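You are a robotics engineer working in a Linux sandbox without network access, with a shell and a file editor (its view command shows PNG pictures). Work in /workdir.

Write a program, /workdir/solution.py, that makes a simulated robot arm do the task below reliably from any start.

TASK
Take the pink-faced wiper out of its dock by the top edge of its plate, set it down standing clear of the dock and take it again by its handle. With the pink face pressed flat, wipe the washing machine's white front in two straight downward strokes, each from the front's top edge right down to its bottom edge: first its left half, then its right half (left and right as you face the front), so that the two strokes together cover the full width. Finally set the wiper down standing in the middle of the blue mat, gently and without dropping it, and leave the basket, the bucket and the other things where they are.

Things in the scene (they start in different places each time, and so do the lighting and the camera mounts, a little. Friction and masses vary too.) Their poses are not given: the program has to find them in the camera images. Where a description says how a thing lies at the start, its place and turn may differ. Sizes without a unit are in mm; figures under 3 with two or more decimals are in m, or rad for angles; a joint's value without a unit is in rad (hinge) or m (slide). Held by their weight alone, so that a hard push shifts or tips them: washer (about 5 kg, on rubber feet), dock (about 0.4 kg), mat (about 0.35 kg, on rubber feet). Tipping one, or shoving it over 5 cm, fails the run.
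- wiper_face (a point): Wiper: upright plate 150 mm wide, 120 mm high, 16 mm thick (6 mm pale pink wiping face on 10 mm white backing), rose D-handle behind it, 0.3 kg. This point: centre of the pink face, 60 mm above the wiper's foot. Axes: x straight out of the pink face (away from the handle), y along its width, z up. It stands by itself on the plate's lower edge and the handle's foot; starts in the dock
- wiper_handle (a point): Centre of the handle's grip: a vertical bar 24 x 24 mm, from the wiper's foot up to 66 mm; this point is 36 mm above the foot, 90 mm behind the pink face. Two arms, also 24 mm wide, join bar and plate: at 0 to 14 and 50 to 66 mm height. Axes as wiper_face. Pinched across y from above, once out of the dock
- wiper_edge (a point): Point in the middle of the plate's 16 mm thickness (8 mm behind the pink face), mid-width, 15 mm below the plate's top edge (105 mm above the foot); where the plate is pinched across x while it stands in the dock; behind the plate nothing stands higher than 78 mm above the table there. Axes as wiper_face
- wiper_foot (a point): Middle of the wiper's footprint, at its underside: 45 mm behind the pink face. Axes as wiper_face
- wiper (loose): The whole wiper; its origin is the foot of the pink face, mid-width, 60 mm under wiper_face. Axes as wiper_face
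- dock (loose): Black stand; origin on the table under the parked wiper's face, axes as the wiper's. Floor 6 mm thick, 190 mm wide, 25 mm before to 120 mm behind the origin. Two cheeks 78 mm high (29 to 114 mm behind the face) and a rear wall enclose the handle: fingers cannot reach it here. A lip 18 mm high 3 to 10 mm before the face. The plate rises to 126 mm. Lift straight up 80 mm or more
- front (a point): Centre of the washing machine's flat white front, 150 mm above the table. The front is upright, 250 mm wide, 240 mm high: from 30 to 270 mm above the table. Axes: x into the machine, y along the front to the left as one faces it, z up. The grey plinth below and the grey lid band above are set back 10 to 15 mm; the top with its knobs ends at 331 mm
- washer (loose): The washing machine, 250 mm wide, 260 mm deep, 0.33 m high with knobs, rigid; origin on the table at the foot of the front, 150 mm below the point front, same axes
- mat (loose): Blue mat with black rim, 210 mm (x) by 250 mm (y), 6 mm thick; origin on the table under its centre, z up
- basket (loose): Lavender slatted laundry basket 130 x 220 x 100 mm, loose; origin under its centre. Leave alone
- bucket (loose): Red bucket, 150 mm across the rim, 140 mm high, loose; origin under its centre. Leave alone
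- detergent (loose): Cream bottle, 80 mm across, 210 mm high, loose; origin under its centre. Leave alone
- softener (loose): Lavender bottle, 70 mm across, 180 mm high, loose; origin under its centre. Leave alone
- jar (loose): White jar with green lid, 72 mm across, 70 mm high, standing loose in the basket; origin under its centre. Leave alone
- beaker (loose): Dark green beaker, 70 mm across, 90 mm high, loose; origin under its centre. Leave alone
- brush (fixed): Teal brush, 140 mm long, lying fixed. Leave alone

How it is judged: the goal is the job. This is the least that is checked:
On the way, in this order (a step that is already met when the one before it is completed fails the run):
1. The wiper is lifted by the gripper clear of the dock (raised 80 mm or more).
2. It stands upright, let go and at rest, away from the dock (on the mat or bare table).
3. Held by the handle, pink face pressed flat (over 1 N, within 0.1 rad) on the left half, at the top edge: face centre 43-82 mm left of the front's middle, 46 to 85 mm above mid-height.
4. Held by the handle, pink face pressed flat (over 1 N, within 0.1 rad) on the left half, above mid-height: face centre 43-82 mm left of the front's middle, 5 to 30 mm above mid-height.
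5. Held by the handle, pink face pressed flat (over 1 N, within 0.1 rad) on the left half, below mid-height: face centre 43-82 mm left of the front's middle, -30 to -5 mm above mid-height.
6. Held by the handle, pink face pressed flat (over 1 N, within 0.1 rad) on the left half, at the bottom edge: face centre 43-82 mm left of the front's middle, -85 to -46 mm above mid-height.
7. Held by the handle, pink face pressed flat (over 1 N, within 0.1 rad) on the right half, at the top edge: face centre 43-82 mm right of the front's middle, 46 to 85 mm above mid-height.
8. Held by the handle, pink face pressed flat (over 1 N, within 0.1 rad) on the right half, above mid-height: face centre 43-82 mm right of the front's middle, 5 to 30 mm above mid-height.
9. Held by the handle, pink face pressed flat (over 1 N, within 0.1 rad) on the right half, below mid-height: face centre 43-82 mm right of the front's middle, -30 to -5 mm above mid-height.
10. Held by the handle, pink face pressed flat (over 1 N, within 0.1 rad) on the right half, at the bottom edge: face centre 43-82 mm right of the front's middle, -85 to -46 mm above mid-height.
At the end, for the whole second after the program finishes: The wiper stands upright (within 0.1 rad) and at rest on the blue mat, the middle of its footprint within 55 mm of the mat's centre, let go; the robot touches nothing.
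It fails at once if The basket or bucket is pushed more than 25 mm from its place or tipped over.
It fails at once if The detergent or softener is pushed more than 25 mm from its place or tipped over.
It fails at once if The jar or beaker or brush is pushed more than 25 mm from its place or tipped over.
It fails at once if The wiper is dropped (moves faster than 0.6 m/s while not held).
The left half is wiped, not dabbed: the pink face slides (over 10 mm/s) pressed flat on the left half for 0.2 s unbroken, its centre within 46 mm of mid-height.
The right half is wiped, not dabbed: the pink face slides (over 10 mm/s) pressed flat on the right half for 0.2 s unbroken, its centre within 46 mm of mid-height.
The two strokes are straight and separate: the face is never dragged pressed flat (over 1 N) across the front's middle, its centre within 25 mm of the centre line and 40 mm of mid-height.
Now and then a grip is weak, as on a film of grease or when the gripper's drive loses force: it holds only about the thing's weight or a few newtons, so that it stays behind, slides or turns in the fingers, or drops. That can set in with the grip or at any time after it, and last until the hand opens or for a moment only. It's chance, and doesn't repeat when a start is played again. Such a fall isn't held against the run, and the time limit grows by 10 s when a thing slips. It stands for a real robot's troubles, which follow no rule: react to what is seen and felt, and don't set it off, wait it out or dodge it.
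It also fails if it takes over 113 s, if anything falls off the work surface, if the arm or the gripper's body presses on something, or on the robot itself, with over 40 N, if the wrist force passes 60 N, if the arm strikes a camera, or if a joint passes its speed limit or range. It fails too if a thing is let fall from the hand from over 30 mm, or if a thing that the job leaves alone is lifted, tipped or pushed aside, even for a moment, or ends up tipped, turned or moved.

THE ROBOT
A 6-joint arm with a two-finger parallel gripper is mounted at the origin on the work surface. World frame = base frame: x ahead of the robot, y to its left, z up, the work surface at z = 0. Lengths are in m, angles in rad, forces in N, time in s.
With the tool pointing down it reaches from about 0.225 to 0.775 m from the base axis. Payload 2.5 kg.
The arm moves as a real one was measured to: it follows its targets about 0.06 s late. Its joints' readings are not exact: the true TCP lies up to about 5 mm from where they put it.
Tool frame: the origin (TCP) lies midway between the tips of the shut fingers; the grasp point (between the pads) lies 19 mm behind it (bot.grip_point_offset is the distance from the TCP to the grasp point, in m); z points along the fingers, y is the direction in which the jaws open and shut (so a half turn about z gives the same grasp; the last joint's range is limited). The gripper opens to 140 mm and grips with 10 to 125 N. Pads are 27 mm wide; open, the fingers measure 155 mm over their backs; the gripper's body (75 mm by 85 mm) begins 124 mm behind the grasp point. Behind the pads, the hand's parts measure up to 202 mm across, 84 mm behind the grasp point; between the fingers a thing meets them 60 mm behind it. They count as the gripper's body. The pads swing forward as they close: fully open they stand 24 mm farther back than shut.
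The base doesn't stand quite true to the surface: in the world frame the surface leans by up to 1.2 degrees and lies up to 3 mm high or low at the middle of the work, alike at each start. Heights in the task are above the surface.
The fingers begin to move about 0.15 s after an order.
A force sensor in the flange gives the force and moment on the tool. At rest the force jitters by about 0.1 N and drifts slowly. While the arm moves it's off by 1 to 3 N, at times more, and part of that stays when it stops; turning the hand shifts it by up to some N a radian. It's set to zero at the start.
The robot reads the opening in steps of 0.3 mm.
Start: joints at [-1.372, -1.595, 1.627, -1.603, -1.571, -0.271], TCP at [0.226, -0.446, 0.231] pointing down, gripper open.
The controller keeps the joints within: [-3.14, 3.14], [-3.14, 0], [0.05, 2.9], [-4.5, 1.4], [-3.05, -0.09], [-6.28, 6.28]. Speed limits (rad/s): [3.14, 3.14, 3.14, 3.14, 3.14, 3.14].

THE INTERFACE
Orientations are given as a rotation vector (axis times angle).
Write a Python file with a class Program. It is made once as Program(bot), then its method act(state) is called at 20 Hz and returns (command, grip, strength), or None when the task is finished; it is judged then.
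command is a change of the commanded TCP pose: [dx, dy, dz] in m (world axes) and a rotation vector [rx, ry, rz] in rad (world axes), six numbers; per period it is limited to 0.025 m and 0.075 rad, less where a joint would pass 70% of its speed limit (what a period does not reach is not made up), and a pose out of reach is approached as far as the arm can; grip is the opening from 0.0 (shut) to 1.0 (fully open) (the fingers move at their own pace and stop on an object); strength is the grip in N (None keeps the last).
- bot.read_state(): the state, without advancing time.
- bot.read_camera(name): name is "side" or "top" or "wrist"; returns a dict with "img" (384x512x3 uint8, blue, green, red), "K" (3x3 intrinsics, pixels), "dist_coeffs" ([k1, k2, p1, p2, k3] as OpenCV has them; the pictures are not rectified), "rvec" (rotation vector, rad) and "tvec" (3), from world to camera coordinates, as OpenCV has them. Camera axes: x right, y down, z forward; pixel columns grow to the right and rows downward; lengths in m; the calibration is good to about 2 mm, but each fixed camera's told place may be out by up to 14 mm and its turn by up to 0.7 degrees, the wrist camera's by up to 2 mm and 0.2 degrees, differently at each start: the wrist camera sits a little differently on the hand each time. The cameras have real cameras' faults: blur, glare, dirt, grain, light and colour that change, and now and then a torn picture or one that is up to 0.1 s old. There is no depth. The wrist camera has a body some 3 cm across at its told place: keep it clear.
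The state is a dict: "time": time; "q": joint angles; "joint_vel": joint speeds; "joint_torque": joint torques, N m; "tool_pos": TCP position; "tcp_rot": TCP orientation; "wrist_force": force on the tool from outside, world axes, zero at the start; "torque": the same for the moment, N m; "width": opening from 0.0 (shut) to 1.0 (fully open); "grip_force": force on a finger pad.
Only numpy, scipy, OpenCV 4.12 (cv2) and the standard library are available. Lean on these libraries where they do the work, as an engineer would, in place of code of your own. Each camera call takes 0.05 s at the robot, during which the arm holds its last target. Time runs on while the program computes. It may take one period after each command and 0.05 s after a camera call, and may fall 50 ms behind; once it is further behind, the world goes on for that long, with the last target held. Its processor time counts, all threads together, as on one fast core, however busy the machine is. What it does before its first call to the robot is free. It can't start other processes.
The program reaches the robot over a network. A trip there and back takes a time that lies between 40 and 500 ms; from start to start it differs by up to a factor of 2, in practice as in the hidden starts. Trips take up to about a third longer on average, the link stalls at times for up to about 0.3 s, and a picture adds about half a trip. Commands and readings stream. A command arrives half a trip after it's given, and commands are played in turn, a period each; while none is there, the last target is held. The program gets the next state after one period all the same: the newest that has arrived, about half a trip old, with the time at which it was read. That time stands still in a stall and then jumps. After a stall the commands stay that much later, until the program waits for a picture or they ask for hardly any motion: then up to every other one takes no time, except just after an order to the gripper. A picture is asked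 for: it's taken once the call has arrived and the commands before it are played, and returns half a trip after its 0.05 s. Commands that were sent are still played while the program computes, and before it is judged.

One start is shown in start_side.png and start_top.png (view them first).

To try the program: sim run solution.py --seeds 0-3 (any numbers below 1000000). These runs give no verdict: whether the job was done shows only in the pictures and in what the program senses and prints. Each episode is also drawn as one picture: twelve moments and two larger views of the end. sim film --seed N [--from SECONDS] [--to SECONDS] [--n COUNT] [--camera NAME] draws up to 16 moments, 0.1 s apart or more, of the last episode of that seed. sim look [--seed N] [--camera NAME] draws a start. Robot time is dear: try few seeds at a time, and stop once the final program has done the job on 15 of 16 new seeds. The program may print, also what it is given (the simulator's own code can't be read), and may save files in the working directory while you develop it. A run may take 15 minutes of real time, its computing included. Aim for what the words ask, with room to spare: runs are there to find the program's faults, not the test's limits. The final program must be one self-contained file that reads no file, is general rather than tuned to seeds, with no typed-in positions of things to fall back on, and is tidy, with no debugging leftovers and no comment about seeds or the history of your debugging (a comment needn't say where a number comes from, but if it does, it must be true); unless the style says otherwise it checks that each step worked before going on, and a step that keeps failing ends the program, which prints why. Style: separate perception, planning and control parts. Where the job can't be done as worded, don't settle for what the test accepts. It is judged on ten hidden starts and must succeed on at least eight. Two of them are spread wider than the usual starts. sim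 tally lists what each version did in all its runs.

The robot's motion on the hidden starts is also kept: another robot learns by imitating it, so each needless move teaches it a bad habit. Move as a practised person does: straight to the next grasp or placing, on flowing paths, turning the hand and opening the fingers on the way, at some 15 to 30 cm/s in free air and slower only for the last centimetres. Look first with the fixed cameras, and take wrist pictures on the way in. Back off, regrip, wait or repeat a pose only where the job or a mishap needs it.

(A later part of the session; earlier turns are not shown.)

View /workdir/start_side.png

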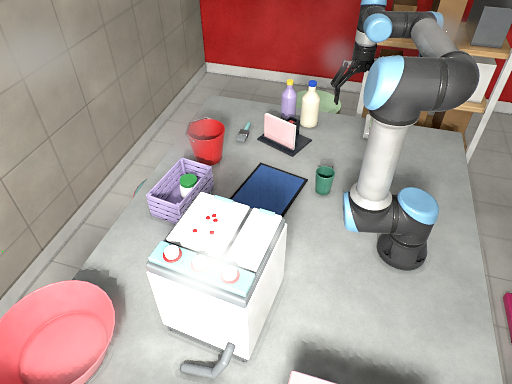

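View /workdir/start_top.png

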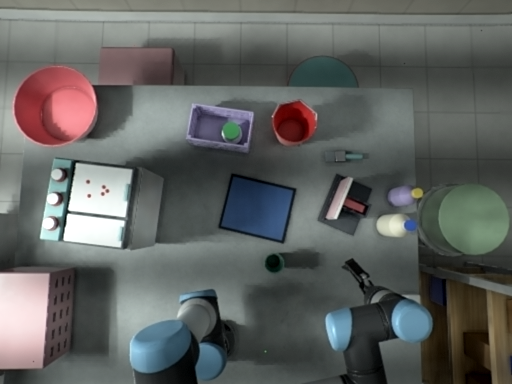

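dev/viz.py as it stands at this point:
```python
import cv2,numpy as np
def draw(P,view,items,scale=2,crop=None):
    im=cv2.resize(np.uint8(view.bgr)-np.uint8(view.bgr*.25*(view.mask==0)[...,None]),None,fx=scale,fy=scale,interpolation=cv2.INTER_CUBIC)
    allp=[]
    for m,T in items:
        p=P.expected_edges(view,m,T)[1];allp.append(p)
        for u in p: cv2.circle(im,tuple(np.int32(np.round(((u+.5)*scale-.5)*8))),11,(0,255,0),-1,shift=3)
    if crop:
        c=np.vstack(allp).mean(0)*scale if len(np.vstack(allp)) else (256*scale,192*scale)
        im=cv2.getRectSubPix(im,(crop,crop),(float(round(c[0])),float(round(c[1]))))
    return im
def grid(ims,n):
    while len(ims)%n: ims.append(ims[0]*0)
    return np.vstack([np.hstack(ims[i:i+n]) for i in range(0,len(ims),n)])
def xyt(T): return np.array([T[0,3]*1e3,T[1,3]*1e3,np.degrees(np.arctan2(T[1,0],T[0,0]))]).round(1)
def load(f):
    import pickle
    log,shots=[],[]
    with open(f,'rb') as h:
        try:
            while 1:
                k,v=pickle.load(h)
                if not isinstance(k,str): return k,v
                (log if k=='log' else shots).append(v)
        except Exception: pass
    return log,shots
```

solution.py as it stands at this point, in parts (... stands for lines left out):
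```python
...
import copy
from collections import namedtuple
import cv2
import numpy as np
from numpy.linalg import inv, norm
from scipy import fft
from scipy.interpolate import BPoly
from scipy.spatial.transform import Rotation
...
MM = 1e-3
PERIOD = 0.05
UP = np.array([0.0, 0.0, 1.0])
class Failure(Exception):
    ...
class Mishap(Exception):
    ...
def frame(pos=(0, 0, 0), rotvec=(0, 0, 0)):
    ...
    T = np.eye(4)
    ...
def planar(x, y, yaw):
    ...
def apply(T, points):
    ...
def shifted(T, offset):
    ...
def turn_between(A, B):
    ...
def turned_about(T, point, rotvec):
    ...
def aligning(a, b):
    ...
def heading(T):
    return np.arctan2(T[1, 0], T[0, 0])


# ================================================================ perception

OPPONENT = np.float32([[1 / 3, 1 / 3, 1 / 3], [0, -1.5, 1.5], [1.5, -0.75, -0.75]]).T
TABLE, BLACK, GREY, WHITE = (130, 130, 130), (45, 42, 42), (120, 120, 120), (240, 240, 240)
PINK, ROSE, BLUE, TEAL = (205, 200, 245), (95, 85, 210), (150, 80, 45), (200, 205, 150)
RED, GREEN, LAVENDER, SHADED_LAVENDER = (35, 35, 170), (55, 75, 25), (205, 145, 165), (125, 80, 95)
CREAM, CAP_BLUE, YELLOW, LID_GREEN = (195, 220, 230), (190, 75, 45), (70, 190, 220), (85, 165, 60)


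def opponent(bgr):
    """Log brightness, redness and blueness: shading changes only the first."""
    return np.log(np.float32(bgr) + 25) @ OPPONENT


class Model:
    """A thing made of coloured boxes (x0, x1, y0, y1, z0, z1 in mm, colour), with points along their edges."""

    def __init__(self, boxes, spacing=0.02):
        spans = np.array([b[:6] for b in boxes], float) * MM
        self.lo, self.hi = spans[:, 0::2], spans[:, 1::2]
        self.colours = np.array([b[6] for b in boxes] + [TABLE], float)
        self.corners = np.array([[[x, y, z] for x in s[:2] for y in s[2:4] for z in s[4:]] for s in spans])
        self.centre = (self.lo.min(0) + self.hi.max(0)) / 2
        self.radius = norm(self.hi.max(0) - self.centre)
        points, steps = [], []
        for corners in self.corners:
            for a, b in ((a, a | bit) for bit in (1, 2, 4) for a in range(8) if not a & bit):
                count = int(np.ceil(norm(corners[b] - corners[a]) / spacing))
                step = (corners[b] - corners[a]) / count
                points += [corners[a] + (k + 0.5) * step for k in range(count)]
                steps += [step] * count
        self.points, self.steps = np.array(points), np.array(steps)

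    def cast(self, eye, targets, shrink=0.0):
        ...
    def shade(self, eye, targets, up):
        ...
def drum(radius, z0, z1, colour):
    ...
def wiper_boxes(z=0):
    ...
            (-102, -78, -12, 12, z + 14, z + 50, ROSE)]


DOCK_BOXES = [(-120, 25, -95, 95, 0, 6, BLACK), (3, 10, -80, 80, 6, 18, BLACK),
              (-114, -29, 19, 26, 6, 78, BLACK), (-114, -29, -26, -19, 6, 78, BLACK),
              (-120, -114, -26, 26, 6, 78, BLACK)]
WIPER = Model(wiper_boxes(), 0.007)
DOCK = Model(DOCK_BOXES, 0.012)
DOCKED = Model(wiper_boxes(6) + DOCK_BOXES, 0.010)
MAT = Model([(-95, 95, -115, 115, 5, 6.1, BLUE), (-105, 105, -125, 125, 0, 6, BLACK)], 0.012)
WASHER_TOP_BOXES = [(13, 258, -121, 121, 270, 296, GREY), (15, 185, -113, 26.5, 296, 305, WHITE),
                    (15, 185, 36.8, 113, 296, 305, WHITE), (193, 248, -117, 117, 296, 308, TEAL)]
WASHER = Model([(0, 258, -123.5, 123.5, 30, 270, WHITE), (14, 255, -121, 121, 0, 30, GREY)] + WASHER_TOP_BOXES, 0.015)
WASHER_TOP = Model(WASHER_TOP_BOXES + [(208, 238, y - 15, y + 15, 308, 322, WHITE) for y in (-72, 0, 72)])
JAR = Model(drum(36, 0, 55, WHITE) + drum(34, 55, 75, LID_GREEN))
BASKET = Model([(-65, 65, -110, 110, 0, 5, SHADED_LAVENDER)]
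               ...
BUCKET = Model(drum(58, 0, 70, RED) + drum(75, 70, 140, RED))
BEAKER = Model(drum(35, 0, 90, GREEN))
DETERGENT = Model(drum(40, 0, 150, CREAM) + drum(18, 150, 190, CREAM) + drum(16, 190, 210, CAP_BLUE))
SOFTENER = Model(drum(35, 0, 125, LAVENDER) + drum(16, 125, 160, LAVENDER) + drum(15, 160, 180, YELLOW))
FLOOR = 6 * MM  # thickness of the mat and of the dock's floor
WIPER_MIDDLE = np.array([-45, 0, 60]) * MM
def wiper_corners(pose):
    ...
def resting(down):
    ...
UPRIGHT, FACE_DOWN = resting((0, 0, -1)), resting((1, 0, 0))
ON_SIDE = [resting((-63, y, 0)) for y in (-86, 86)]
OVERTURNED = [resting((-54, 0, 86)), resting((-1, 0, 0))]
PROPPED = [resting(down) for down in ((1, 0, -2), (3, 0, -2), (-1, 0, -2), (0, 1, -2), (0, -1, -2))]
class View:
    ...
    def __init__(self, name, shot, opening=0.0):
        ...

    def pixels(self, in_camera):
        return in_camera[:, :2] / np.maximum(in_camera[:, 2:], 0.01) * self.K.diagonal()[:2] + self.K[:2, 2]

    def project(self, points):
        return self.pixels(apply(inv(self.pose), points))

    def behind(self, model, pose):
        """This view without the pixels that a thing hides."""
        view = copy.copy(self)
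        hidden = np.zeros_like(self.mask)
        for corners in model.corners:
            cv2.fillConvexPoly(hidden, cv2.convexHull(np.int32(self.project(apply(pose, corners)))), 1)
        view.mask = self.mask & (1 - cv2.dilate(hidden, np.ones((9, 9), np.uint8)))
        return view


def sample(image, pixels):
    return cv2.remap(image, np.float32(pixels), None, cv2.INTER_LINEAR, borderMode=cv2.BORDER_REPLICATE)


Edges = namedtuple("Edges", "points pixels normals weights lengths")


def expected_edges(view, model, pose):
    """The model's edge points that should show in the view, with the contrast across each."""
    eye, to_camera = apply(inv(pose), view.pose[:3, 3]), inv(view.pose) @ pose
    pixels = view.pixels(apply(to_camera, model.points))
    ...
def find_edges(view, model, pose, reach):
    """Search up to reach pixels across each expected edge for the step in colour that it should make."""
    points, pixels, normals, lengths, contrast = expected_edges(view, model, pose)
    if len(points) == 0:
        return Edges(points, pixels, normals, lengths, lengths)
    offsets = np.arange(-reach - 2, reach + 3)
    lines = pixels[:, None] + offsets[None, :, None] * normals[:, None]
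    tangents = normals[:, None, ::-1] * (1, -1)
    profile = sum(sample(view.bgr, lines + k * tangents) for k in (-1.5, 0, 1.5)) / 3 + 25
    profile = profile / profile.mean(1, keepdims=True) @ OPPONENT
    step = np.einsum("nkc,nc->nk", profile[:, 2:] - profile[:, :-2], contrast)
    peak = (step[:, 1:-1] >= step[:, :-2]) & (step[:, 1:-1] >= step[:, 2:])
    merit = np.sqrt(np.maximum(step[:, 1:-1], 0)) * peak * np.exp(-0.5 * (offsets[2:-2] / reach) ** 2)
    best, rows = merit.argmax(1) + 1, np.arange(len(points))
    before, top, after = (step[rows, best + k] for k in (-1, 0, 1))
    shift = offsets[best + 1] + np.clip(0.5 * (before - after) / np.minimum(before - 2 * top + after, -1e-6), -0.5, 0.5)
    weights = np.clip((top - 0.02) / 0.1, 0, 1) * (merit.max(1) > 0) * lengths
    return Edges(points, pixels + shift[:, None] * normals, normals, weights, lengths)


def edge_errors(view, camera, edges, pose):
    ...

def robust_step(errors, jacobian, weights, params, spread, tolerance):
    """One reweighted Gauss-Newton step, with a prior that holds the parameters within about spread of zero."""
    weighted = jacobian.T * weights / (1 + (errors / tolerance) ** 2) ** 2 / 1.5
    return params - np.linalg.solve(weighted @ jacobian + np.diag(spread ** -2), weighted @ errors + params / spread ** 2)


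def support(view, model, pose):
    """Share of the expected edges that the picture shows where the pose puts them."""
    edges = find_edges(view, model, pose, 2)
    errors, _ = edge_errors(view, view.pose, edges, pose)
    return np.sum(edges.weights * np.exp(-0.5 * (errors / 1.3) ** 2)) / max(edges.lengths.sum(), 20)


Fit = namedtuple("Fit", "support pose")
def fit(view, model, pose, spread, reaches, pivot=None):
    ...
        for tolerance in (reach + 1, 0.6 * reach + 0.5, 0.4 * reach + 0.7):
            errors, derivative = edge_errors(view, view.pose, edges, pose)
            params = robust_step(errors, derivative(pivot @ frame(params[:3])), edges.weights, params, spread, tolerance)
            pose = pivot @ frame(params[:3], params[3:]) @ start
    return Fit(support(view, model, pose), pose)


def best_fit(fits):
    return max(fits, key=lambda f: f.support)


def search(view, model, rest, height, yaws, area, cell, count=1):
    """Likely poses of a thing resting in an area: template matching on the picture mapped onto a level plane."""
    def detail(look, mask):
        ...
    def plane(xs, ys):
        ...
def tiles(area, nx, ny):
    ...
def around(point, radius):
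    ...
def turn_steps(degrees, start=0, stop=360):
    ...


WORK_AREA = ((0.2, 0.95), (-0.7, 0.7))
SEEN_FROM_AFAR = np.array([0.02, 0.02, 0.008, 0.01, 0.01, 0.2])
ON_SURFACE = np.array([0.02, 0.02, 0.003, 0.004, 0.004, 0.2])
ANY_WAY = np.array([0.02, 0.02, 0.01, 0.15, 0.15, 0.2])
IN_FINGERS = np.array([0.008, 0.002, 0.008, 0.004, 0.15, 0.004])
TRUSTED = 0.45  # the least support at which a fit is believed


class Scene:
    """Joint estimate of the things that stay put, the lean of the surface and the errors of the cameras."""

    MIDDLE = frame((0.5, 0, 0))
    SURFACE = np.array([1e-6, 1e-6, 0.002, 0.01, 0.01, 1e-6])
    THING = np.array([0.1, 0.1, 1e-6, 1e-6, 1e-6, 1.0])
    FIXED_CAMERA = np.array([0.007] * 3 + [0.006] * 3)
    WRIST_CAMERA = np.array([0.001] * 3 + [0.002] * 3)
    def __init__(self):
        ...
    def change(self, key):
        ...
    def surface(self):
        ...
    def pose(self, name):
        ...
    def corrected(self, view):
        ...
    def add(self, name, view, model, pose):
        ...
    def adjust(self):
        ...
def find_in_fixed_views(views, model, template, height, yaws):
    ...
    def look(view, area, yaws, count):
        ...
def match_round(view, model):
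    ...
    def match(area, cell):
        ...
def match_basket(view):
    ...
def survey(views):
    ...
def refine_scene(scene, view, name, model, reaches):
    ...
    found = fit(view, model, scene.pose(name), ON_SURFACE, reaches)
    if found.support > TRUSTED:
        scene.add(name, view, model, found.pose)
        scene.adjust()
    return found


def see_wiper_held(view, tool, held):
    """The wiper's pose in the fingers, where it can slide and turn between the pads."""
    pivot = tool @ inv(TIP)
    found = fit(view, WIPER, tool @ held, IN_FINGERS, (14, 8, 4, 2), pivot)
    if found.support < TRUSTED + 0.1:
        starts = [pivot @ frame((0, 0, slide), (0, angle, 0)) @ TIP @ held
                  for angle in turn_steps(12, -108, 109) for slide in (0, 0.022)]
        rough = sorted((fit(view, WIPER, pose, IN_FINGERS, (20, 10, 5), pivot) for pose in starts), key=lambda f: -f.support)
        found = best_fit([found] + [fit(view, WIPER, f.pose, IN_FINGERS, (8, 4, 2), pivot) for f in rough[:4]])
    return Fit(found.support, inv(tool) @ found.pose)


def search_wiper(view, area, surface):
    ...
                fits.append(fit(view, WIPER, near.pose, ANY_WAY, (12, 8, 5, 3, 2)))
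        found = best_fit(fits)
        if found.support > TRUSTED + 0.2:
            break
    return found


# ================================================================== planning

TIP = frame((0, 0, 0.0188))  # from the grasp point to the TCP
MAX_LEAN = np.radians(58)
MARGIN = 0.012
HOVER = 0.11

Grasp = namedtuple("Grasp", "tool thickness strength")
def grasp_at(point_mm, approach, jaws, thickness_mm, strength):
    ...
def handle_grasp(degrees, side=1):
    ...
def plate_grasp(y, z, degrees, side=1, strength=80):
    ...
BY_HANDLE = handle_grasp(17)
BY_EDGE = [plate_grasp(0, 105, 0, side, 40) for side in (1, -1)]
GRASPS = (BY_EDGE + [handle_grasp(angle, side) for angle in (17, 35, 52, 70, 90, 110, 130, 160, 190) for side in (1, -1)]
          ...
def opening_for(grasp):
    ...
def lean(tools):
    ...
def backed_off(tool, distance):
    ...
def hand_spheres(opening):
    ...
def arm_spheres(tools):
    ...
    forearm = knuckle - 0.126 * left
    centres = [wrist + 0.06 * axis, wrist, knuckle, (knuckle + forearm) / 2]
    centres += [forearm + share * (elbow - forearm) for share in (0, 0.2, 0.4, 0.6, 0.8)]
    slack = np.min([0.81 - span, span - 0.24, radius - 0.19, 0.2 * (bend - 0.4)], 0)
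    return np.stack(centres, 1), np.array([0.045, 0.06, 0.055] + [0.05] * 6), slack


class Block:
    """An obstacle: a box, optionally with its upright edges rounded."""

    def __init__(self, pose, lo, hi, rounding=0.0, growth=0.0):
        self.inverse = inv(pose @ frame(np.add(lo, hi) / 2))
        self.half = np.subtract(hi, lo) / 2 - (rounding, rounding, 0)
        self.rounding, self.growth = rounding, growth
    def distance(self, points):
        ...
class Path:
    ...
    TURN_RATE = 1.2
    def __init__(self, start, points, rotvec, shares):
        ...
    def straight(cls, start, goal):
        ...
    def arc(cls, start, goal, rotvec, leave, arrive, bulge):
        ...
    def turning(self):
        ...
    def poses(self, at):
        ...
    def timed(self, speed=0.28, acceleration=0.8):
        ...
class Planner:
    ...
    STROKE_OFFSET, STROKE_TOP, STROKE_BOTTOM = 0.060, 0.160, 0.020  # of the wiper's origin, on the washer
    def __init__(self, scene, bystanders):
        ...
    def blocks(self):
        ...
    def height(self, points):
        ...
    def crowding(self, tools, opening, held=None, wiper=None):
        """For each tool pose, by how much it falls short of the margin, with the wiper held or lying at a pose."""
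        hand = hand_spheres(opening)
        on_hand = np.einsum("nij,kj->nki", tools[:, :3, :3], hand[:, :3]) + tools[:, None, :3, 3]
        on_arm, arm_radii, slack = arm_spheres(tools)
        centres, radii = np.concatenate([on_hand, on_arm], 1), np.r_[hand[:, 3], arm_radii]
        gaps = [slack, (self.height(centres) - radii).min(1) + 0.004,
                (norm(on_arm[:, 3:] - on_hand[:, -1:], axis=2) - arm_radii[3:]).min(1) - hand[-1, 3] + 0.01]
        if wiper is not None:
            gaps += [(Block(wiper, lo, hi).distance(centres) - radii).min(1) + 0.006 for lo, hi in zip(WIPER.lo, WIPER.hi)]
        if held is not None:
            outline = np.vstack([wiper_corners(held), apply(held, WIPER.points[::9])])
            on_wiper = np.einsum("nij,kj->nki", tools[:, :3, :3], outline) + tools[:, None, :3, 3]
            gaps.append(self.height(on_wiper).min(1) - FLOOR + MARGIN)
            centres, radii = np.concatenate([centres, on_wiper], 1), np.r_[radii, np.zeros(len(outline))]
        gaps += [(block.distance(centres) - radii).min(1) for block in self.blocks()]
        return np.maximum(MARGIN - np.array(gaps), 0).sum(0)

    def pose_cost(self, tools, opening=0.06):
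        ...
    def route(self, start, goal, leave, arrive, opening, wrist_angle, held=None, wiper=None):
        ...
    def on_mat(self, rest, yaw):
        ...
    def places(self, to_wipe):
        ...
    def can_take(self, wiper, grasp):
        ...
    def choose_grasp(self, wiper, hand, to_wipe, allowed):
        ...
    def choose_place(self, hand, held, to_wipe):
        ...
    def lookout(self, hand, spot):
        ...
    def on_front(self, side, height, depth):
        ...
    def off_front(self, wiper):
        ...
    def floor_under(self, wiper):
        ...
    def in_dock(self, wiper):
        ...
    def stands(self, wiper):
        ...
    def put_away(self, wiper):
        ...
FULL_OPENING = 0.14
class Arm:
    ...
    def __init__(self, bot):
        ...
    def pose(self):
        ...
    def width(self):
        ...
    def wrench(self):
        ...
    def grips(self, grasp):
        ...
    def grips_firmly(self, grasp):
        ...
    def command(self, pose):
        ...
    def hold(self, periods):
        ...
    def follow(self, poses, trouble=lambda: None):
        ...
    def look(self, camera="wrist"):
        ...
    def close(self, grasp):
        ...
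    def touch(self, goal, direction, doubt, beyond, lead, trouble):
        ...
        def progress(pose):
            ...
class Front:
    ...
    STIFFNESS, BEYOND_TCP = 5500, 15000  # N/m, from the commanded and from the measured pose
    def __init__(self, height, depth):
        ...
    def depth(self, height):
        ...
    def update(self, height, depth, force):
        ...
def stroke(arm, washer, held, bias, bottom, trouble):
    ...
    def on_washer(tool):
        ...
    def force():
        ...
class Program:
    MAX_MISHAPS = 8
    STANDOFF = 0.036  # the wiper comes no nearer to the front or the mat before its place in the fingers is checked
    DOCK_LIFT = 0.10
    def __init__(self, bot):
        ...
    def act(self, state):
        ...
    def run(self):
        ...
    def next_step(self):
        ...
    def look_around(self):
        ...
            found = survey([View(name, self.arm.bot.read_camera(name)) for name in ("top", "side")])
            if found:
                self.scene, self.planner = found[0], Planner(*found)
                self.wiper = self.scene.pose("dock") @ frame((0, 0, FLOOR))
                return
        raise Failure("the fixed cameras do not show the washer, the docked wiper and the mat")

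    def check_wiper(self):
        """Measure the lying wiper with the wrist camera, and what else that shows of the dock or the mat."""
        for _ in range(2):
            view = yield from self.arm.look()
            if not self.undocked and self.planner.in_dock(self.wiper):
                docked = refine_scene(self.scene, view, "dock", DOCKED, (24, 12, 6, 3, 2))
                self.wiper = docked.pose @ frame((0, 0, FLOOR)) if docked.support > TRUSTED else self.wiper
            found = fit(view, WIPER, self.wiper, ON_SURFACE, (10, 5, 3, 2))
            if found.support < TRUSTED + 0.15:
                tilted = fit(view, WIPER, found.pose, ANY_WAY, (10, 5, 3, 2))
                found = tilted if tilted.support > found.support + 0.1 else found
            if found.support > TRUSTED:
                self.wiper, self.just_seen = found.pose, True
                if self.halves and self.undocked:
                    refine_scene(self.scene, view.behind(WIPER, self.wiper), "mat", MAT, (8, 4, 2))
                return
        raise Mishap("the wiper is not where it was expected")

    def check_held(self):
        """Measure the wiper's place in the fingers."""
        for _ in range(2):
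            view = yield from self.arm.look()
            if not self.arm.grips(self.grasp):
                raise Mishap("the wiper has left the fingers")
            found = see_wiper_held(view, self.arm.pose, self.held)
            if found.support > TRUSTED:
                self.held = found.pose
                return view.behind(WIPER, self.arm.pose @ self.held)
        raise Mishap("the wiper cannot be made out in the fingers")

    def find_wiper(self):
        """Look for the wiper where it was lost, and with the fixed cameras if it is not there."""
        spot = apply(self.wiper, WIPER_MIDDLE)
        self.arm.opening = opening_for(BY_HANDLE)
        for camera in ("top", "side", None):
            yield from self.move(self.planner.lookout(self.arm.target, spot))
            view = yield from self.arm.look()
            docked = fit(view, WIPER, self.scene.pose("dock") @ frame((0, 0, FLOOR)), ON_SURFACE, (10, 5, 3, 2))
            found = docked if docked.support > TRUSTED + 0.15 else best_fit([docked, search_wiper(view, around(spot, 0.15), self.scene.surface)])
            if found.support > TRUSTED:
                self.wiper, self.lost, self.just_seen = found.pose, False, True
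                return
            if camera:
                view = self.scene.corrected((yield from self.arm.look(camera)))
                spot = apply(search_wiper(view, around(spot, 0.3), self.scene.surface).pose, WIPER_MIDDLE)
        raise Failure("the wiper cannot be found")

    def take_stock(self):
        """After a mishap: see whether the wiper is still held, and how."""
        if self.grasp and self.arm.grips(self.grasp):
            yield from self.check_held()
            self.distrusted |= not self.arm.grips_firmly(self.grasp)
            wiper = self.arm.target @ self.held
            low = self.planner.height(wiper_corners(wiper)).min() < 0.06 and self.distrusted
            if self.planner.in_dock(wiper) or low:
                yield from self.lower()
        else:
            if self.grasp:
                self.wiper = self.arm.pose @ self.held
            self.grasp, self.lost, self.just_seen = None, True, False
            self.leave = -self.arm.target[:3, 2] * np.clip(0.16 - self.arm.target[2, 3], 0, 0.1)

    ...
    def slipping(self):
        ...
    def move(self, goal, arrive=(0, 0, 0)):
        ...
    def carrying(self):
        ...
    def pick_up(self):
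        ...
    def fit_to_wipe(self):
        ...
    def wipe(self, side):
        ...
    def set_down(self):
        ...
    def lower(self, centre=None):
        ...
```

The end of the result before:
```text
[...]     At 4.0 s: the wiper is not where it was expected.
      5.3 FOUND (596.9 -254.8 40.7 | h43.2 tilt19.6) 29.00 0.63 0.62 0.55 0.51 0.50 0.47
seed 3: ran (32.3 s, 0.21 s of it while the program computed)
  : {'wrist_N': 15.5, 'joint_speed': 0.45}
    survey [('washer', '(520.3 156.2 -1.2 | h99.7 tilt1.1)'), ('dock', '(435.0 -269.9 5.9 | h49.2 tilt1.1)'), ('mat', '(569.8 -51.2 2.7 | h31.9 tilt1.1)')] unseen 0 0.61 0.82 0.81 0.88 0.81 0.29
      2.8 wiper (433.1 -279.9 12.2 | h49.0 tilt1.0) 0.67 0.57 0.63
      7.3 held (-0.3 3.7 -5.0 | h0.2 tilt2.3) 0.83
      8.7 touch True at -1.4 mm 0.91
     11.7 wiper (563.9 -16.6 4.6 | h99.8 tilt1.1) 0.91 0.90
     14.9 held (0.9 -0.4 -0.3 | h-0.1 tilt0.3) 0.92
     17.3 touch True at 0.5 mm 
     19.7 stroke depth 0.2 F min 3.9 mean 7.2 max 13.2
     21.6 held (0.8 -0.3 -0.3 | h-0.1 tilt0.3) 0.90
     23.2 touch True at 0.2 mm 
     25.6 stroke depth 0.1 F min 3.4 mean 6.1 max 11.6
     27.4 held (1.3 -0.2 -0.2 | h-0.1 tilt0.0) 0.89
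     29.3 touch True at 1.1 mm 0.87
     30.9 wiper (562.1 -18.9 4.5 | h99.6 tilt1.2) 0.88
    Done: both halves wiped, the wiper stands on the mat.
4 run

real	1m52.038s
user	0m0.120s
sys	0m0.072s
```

```bash
cd /workdir; cat > dev/t6.py <<'E'
import os;os.environ['OPENBLAS_NUM_THREADS']='1'
import sys,pickle,time;sys.path[:0]=['dev','.']
import solution as P,numpy as np,cv2
from viz import *
ims=[]
for s in (0,2):
    sh=load(f'data/r{s}.pk')[1]
    for x in sh[2:5:2]:
        v=P.View('wrist',x[2],x[3]['width']*.14);W=sh[2][5]['wiper']
        f=P.fit(v,P.DOCKED,W@P.frame((0,0,-.006)),P.ON_SURFACE,(24,12,6,3,2));g=P.fit(v,P.WIPER,f.pose@P.frame((0,0,.006)),P.ON_SURFACE,(10,5,3,2));print(f.support,g.support,xyt(f.pose),xyt(W),f.pose[2,3])
        ims.append(draw(P,v,[(P.DOCKED,f.pose)],3)[:900,300:1250])
cv2.imwrite('pics/z.png',grid(ims,2))
E
python3 dev/t6.py
```

View /workdir/pics/z.png

```text
0.5978956921826618 0.36698594827600517 [ 410.7 -379.5   81.6] [ 413.3 -373.9   81.9] 0.004135407357083815
0.5809027492801067 0.4205976136798591 [ 409.1 -379.1   81.8] [ 413.3 -373.9   81.9] 0.0047652504349010305
0.6282919877092688 0.4076387115346122 [ 602.8 -271.8   43. ] [ 615.3 -256.2   43.2] 0.004557789298035936
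0.6042167267469537 0.5173045328145957 [ 601.9 -271.6   43. ] [ 615.3 -256.2   43.2] 0.003776033692266853
```

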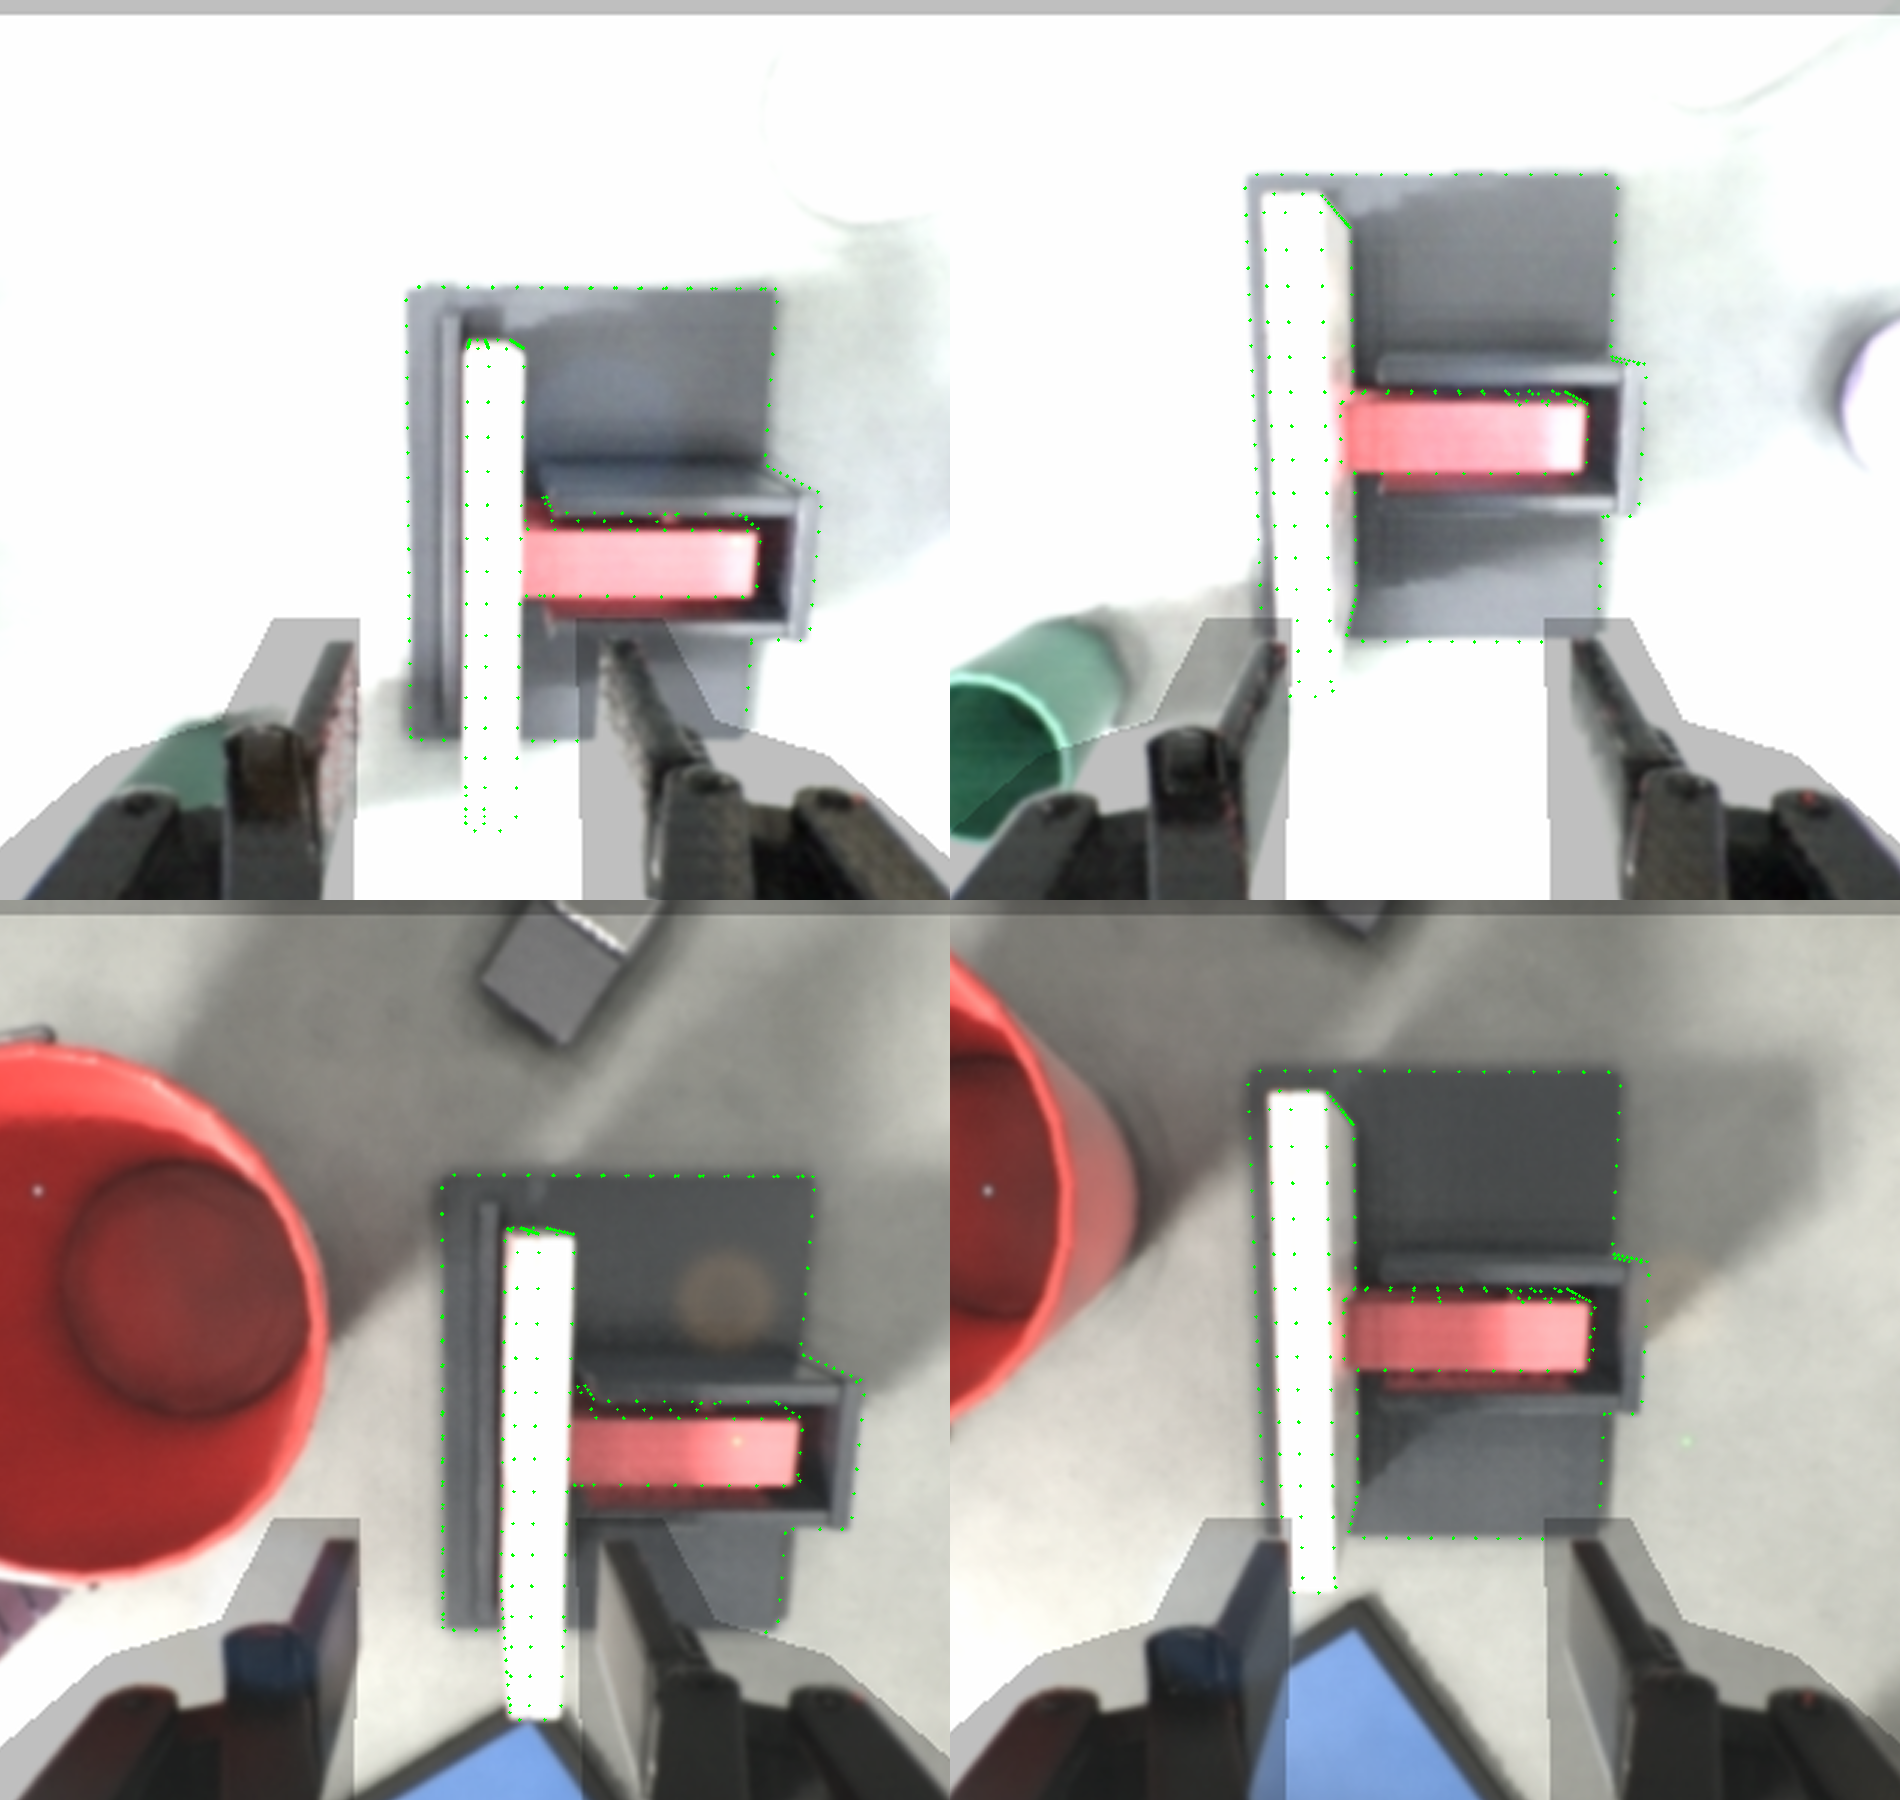

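```bash
cd /workdir; python3 - <<'E'
s=open('solution.py').read()
def rep(a,b,n=1):
    global s
    assert s.count(a)>=1,a
    s=s.replace(a,b)
rep("(205, 200, 245)","(215, 210, 245)")
rep('''with points along their edges."""

    def __init__(self, boxes, spacing=0.02):
        spans = np.array([b[:6] for b in boxes], float) * MM''','''with points along their edges.

    The boxes of backdrop only hide the thing or show behind it.
    """

    def __init__(self, boxes, spacing=0.02, backdrop=()):
        own, boxes = len(boxes), [*boxes, *backdrop]
        spans = np.array([b[:6] for b in boxes], float) * MM''')
rep("        for corners in self.corners:\n            for a, b in","        for corners in self.corners[:own]:\n            for a, b in")
rep("DOCK = Model(DOCK_BOXES, 0.012)\n","DOCK = Model(DOCK_BOXES, 0.012)\nWIPER_IN_DOCK = Model(wiper_boxes(6), 0.007, DOCK_BOXES)\n")
rep('''    profile = sum(sample(view.bgr, lines + k * tangents) for k in (-1.5, 0, 1.5)) / 3 + 25
    profile = profile / profile.mean(1, keepdims=True) @ OPPONENT
''','''    profile = sum(sample(view.bgr, lines + k * tangents) for k in (-1.5, 0, 1.5)) / 3
    lengths = lengths * np.where(profile.min((1, 2)) > 238, 0.25, 1)  # glare can hide an edge that is there
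    profile = (profile + 25) / (profile.mean(1, keepdims=True) + 25) @ OPPONENT
''')
a=s.index("def support(");b=s.index("def best_fit")
s=s[:a]+'''def support(views, model, pose):
    """Share of the expected edges that the pictures show where the pose puts them."""
    shown = expected = 0
    for view in views:
        edges = find_edges(view, model, pose, 3)
        errors, _ = edge_errors(view, view.pose, edges, pose)
        shown += np.sum(edges.weights * np.exp(-0.5 * (errors / 1.5) ** 2))
        expected += edges.lengths.sum()
    return shown / max(expected, 20)


Fit = namedtuple("Fit", "support pose")


def fit(views, model, pose, spread, reaches, pivot=None):
    """Fit a pose to the edges in some views. spread is how far it may shift and turn along the axes of pivot."""
    pivot = frame(apply(pose, model.centre)) if pivot is None else pivot
    start, params = inv(pivot) @ pose, np.zeros(6)
    for reach in reaches:
        found = [find_edges(view, model, pose, reach) for view in views]
        weights = np.concatenate([edges.weights for edges in found])
        for tolerance in (reach + 1, 0.6 * reach + 0.5, 0.4 * reach + 0.7):
            errors, derivatives = zip(*(edge_errors(view, view.pose, edges, pose) for view, edges in zip(views, found)))
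            jacobian = np.vstack([derivative(pivot @ frame(params[:3])) for derivative in derivatives])
            params = robust_step(np.concatenate(errors), jacobian, weights, params, spread, tolerance)
            pose = pivot @ frame(params[:3], params[3:]) @ start
    return Fit(support(views, model, pose), pose)


'''+s[b:]
import re
s=re.sub(r"\bfit\(view, ","fit([view], ",s)
rep('''    def behind(self, model, pose):
        """This view without the pixels that a thing hides."""
        view = copy.copy(self)
        hidden = np.zeros_like(self.mask)
        for corners in model.corners:
            cv2.fillConvexPoly(hidden, cv2.convexHull(np.int32(self.project(apply(pose, corners)))), 1)
        view.mask''','''    def behind(self, model, pose):
        """This view without the pixels that a thing hides."""
        hidden = np.zeros_like(self.mask)
        for corners in model.corners:
            cv2.fillConvexPoly(hidden, cv2.convexHull(np.int32(self.project(apply(pose, corners)))), 1)
        return self.without(hidden)

    def behind_spheres(self, centres, radii):
        hidden, seen = np.zeros_like(self.mask), apply(inv(self.pose), centres)
        for pixel, radius in zip(self.pixels(seen), radii * self.K[0, 0] / np.maximum(seen[:, 2], 0.1)):
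            cv2.circle(hidden, np.int32(pixel), int(radius), 1, -1)
        return self.without(hidden)

    def without(self, hidden):
        view = copy.copy(self)
        view.mask''')
a=s.index("def see_wiper_held");b=s.index("# ================================================================== planning")
s=s[:a]+'''def colour_match(view, pose):
    """How well a view's colours bear out a pose of the wiper: rose on the handle, pale on the plate, no rose beside."""
    outline = view.project(wiper_corners(pose))
    lo, hi = np.maximum(outline.min(0) - 12, 0), np.minimum(outline.max(0) + 12, view.mask.shape[::-1])
    pixels = np.stack(np.meshgrid(*np.linspace(lo, hi, 45).T), -1).reshape(-1, 2)
    pixels = pixels[sample(view.mask, pixels[None])[0] > 0]
    if len(pixels) == 0:
        return 0.0
    to_wiper = inv(pose) @ view.pose
    rays = np.c_[(pixels - view.K[:2, 2]) / view.K.diagonal()[:2], np.ones(len(pixels))]
    _, box, _ = WIPER.cast(to_wiper[:3, 3], apply(to_wiper, rays))
    bright, red, blue = (opponent(sample(view.bgr, pixels[None])[0]) - np.median(opponent(view.bgr[::8, ::8]), (0, 1))).T
    rose, plate, handle = red > 0.3, (box == 0) | (box == 1), box > 1
    pale = (bright > -0.9) & (blue < 0.45) & (red < 0.7)
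    return (np.sum(rose & handle) / (handle.sum() + 3) * np.sum(pale & plate) / (plate.sum() + 3)
            * np.sum((red > 0.5) & (box >= 0)) / (np.sum(red > 0.5) + 1) if (red > 0.5).any() else 0.0) ** 0.5


def see_wiper_held(view, tool, held):
    """The wiper's pose in the fingers, where it can slide and turn between the pads."""
    pivot = tool @ inv(TIP)
    found = fit([view], WIPER, tool @ held, IN_FINGERS, (14, 8, 4, 2), pivot)
    if found.support < SURE:
        starts = [pivot @ frame((0, 0, slide), (0, angle, 0)) @ TIP @ held
                  for angle in turn_steps(12, -108, 109) for slide in (0, 0.022)]
        rough = sorted((fit([view], WIPER, pose, IN_FINGERS, (20, 10, 5), pivot) for pose in starts), key=lambda f: -f.support)
        fits = [found] + [fit([view], WIPER, f.pose, IN_FINGERS, (8, 4, 2), pivot) for f in rough[:4]]
        found = max(fits, key=lambda f: f.support * colour_match(view, f.pose))
    return Fit(found.support, inv(tool) @ found.pose)


def see_wiper_docked(view, dock):
    found = fit([view], WIPER_IN_DOCK, dock, ON_SURFACE, (8, 4, 2))
    return Fit(found.support, found.pose @ frame((0, 0, FLOOR)))


def see_wiper_lying(views, pose):
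    """The wiper near a pose; it is taken to be tipped from that pose only if that fits clearly better."""
    level = fit(views, WIPER, pose, ON_SURFACE, (12, 7, 4, 2))
    if level.support > SURE + 0.1:
        return level
    tipped = fit(views, WIPER, level.pose, ANY_WAY, (10, 7, 5, 3, 2))
    return tipped if tipped.support > level.support + 0.1 else level


def search_wiper(views, area, surface):
    """The wiper's pose, however it has come to rest in an area of the first view; likelier ways are tried first."""
    view, found = views[0], Fit(0, None)
    floor = apply(surface, (np.mean(area[0]), np.mean(area[1]), FLOOR / 2))[2]
    for rests in ([UPRIGHT, FACE_DOWN], ON_SIDE + OVERTURNED, PROPPED):
        for rest in (shifted(rest, floor * UP) for rest in rests):
            for rough in search(view, WIPER, rest, 0.07, turn_steps(15), area, 0.007, 2):
                near = search(view, WIPER, rest, 0.07, turn_between(rest, rough.pose)[2] + turn_steps(7, -14, 15),
                              around(apply(rough.pose, WIPER.centre), 0.04), 0.005)[0]
                seen = see_wiper_lying(views, fit([view], WIPER, near.pose, ON_SURFACE, (12, 6)).pose)
                found = best_fit([found, Fit(seen.support * min(colour_match(view, seen.pose) + 0.1, 1), seen.pose)])
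        if found.support > SURE:
            break
    return found


'''+s[b:]
rep("TRUSTED = 0.45  # the least support at which a fit is believed\n","TRUSTED, SURE = 0.45, 0.62  # the support at which a fit is believed, and at which no other is tried\n")
# planner: robot spheres
rep('''class Block:''','''def robot_spheres(tools, opening):
    """Centres and radii of the spheres of hand and arm at each tool pose, and by how much the arm can take each."""
    hand = hand_spheres(opening)
    on_hand = np.einsum("nij,kj->nki", tools[:, :3, :3], hand[:, :3]) + tools[:, None, :3, 3]
    on_arm, arm_radii, slack = arm_spheres(tools)
    camera_gap = (norm(on_arm[:, 3:] - on_hand[:, -1:], axis=2) - arm_radii[3:]).min(1) - hand[-1, 3]
    return np.concatenate([on_hand, on_arm], 1), np.r_[hand[:, 3], arm_radii], np.minimum(slack, camera_gap + 0.015)


class Block:''')
a=s.index("        hand = hand_spheres(opening)\n        on_hand");b=s.index("        if wiper is not None:\n            gaps")
s=s[:a]+'''        centres, radii, slack = robot_spheres(tools, opening)
        gaps = [slack, (self.height(centres) - radii).min(1) + 0.004]
'''+s[b:]
a=s.index("    def check_wiper");b=s.index("    def check_held")
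s=s[:a]+'''    def fixed_views(self):
        """Fresh pictures from the fixed cameras, without what the robot and the washer hide."""
        centres, radii, _ = robot_spheres(self.arm.target[None], self.arm.opening)
        top, side = (self.scene.corrected(View(name, self.arm.bot.read_camera(name))).behind_spheres(centres[0], radii)
                     for name in ("top", "side"))
        return [top, side.behind(WASHER, self.scene.pose("washer"))]

    def check_wiper(self):
        """Measure the lying wiper with the wrist camera, and what else that shows of the dock or the mat."""
        for _ in range(2):
            view = yield from self.arm.look()
            if self.planner.in_dock(self.wiper):
                refine_scene(self.scene, view, "dock", DOCKED, (24, 12, 6, 3, 2))
                found = see_wiper_docked(view, self.scene.pose("dock"))
            else:
                found = see_wiper_lying([view], self.wiper)
            if found.support > TRUSTED:
                self.wiper, self.just_seen = found.pose, True
                if self.halves and self.undocked:
                    refine_scene(self.scene, view.behind(WIPER, self.wiper), "mat", MAT, (8, 4, 2))
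                return
        raise Mishap("the wiper is not where it was expected")

'''+s[b:]
a=s.index("    def find_wiper");b=s.index("    def take_stock")
s=s[:a]+'''    def find_wiper(self):
        """Look for the wiper where it was lost, and then wherever the fixed cameras suggest."""
        spot, surface = apply(self.wiper, WIPER_MIDDLE), self.scene.surface
        self.arm.opening = opening_for(BY_HANDLE)
        for attempt in range(4):
            yield from self.move(self.planner.lookout(self.arm.target, spot))
            view = yield from self.arm.look()
            found = see_wiper_docked(view, self.scene.pose("dock"))
            if found.support < TRUSTED or not self.planner.in_dock(found.pose) or colour_match(view, found.pose) < 0.6:
                views = self.fixed_views()
                found = search_wiper([view] + views, around(spot, 0.15), surface)
            if found.support > TRUSTED:
                self.wiper, self.lost, self.just_seen = found.pose, False, self.planner.stands(found.pose)
                return
            spot = apply(search_wiper(views[::(-1) ** attempt], around(spot, 0.3), surface).pose, WIPER_MIDDLE)
        raise Failure("the wiper cannot be found")

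'''+s[b:]
open('solution.py','w').write(s)
E
cat > dev/t6.py <<'E'
import os;os.environ['OPENBLAS_NUM_THREADS']='1'
import sys,pickle,time;sys.path[:0]=['dev','.']
import solution as P,numpy as np,cv2
from viz import *
for f in ('r0.pk','r2.pk','r1.pk','r3.pk','e2.pkl','e3.pkl','e4.pkl','e8.pkl'):
    sh=load(f'data/{f}')[1];sc,by=P.survey([P.View(x[1],x[2]) for x in sh[:2]])
    for x in sh[2:5:2 if f in('r0.pk','r2.pk') else 9]:
        v=P.View('wrist',x[2],x[3]['width']*.14)
        d=P.refine_scene(sc,v,'dock',P.DOCKED,(24,12,6,3,2));g=P.see_wiper_docked(v,sc.pose('dock'));t=time.process_time()
        w=P.search_wiper([v],P.around(g.pose[:3,3],.15),sc.surface)
        print(f,'%.2f %.2f col %.2f'%(d.support,g.support,P.colour_match(v,g.pose)),xyt(sc.pose('dock')),xyt(g.pose),'%.1f'%(g.pose[2,3]*1e3),'search %.2f'%w.support,xyt(w.pose),w.pose[2,2].round(2),'%.2fs'%(time.process_time()-t))
    if f=='r1.pk':
        pl=P.Planner(sc,by);T=pl.on_mat(P.UPRIGHT,0)
        for g in (P.BY_EDGE[0],P.BY_HANDLE):
            c,r,sl=P.robot_spheres((T@g.tool)[None],.06);print(sl,[(b.distance(c)-r).min().round(3) for b in pl.blocks()],(pl.height(c)-r).min())
E
python3 dev/t6.py; python3 dev/plot.py 0 33 data/r1.pk data/r3.pk
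```

View /workdir/pics/p.png

```text
r0.pk 0.78 0.75 col 0.57 [ 410.8 -378.9   81.6] [ 411.1 -378.6   81.4] 13.3 search 0.77 [ 390.3 -373.6   81.2] 0.9 2.37s
r0.pk 0.65 0.77 col 0.82 [ 409.9 -378.9   81.7] [ 408.6 -378.7   81.6] 13.3 search 0.57 [ 411.9 -383.1   82.5] 0.94 2.08s
r2.pk 0.75 0.73 col 0.78 [ 602.9 -270.9   43.1] [ 602.4 -271.2   42.9] 9.6 search 0.68 [ 607.4 -251.5   40.3] 0.94 1.72s
r2.pk 0.73 0.75 col 0.89 [ 602.5 -271.3   43. ] [ 601.7 -271.2   42.9] 9.9 search 0.86 [ 600.7 -269.6   43.2] 1.0 0.28s
r1.pk 0.79 0.89 col 0.82 [ 418.8 -294.4   63.5] [ 418.4 -295.2   63.5] 7.8 search 0.78 [ 415.  -293.6   63.4] 1.0 0.33s
[0.11997952] [np.float64(0.1), np.float64(0.345), np.float64(0.407), np.float64(0.293), np.float64(0.15), np.float64(0.19), np.float64(0.379), np.float64(0.252), np.float64(0.226), np.float64(0.241)] 0.09220000084670235
[0.1127382] [np.float64(0.008), np.float64(0.208), np.float64(0.269), np.float64(0.243), np.float64(0.073), np.float64(0.308), np.float64(0.51), np.float64(0.161), np.float64(0.148), np.float64(0.238)] 0.0234534332644342
r3.pk 0.77 0.82 col 0.82 [ 433.6 -279.9   49.1] [ 433.2 -279.9   49.1] 11.6 search 0.65 [ 432.4 -278.7   49.1] 1.0 0.32s
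e2.pkl 0.81 0.86 col 0.85 [ 603.  -270.8   43.1] [ 602.6 -271.2   43.1] 11.2 search 0.75 [ 595.  -253.6   41.5] 0.92 1.73s
e3.pkl 0.79 0.84 col 0.83 [ 432.7 -280.    49.1] [ 432.4 -280.2   49. ] 9.7 search 0.78 [ 427.6 -277.9   49.2] 1.0 0.31s
e4.pkl 0.84 0.76 col 0.86 [ 397.7 -272.5   50. ] [ 398. -273.   50.] 8.6 search 0.64 [ 397.9 -271.7   50. ] 1.0 0.31s
e8.pkl 0.79 0.87 col 0.86 [ 536.8 -323.2   61.4] [ 536.4 -323.5   61.2] 13.2 search 0.75 [ 532.  -321.2   61.3] 1.0 0.31s
```

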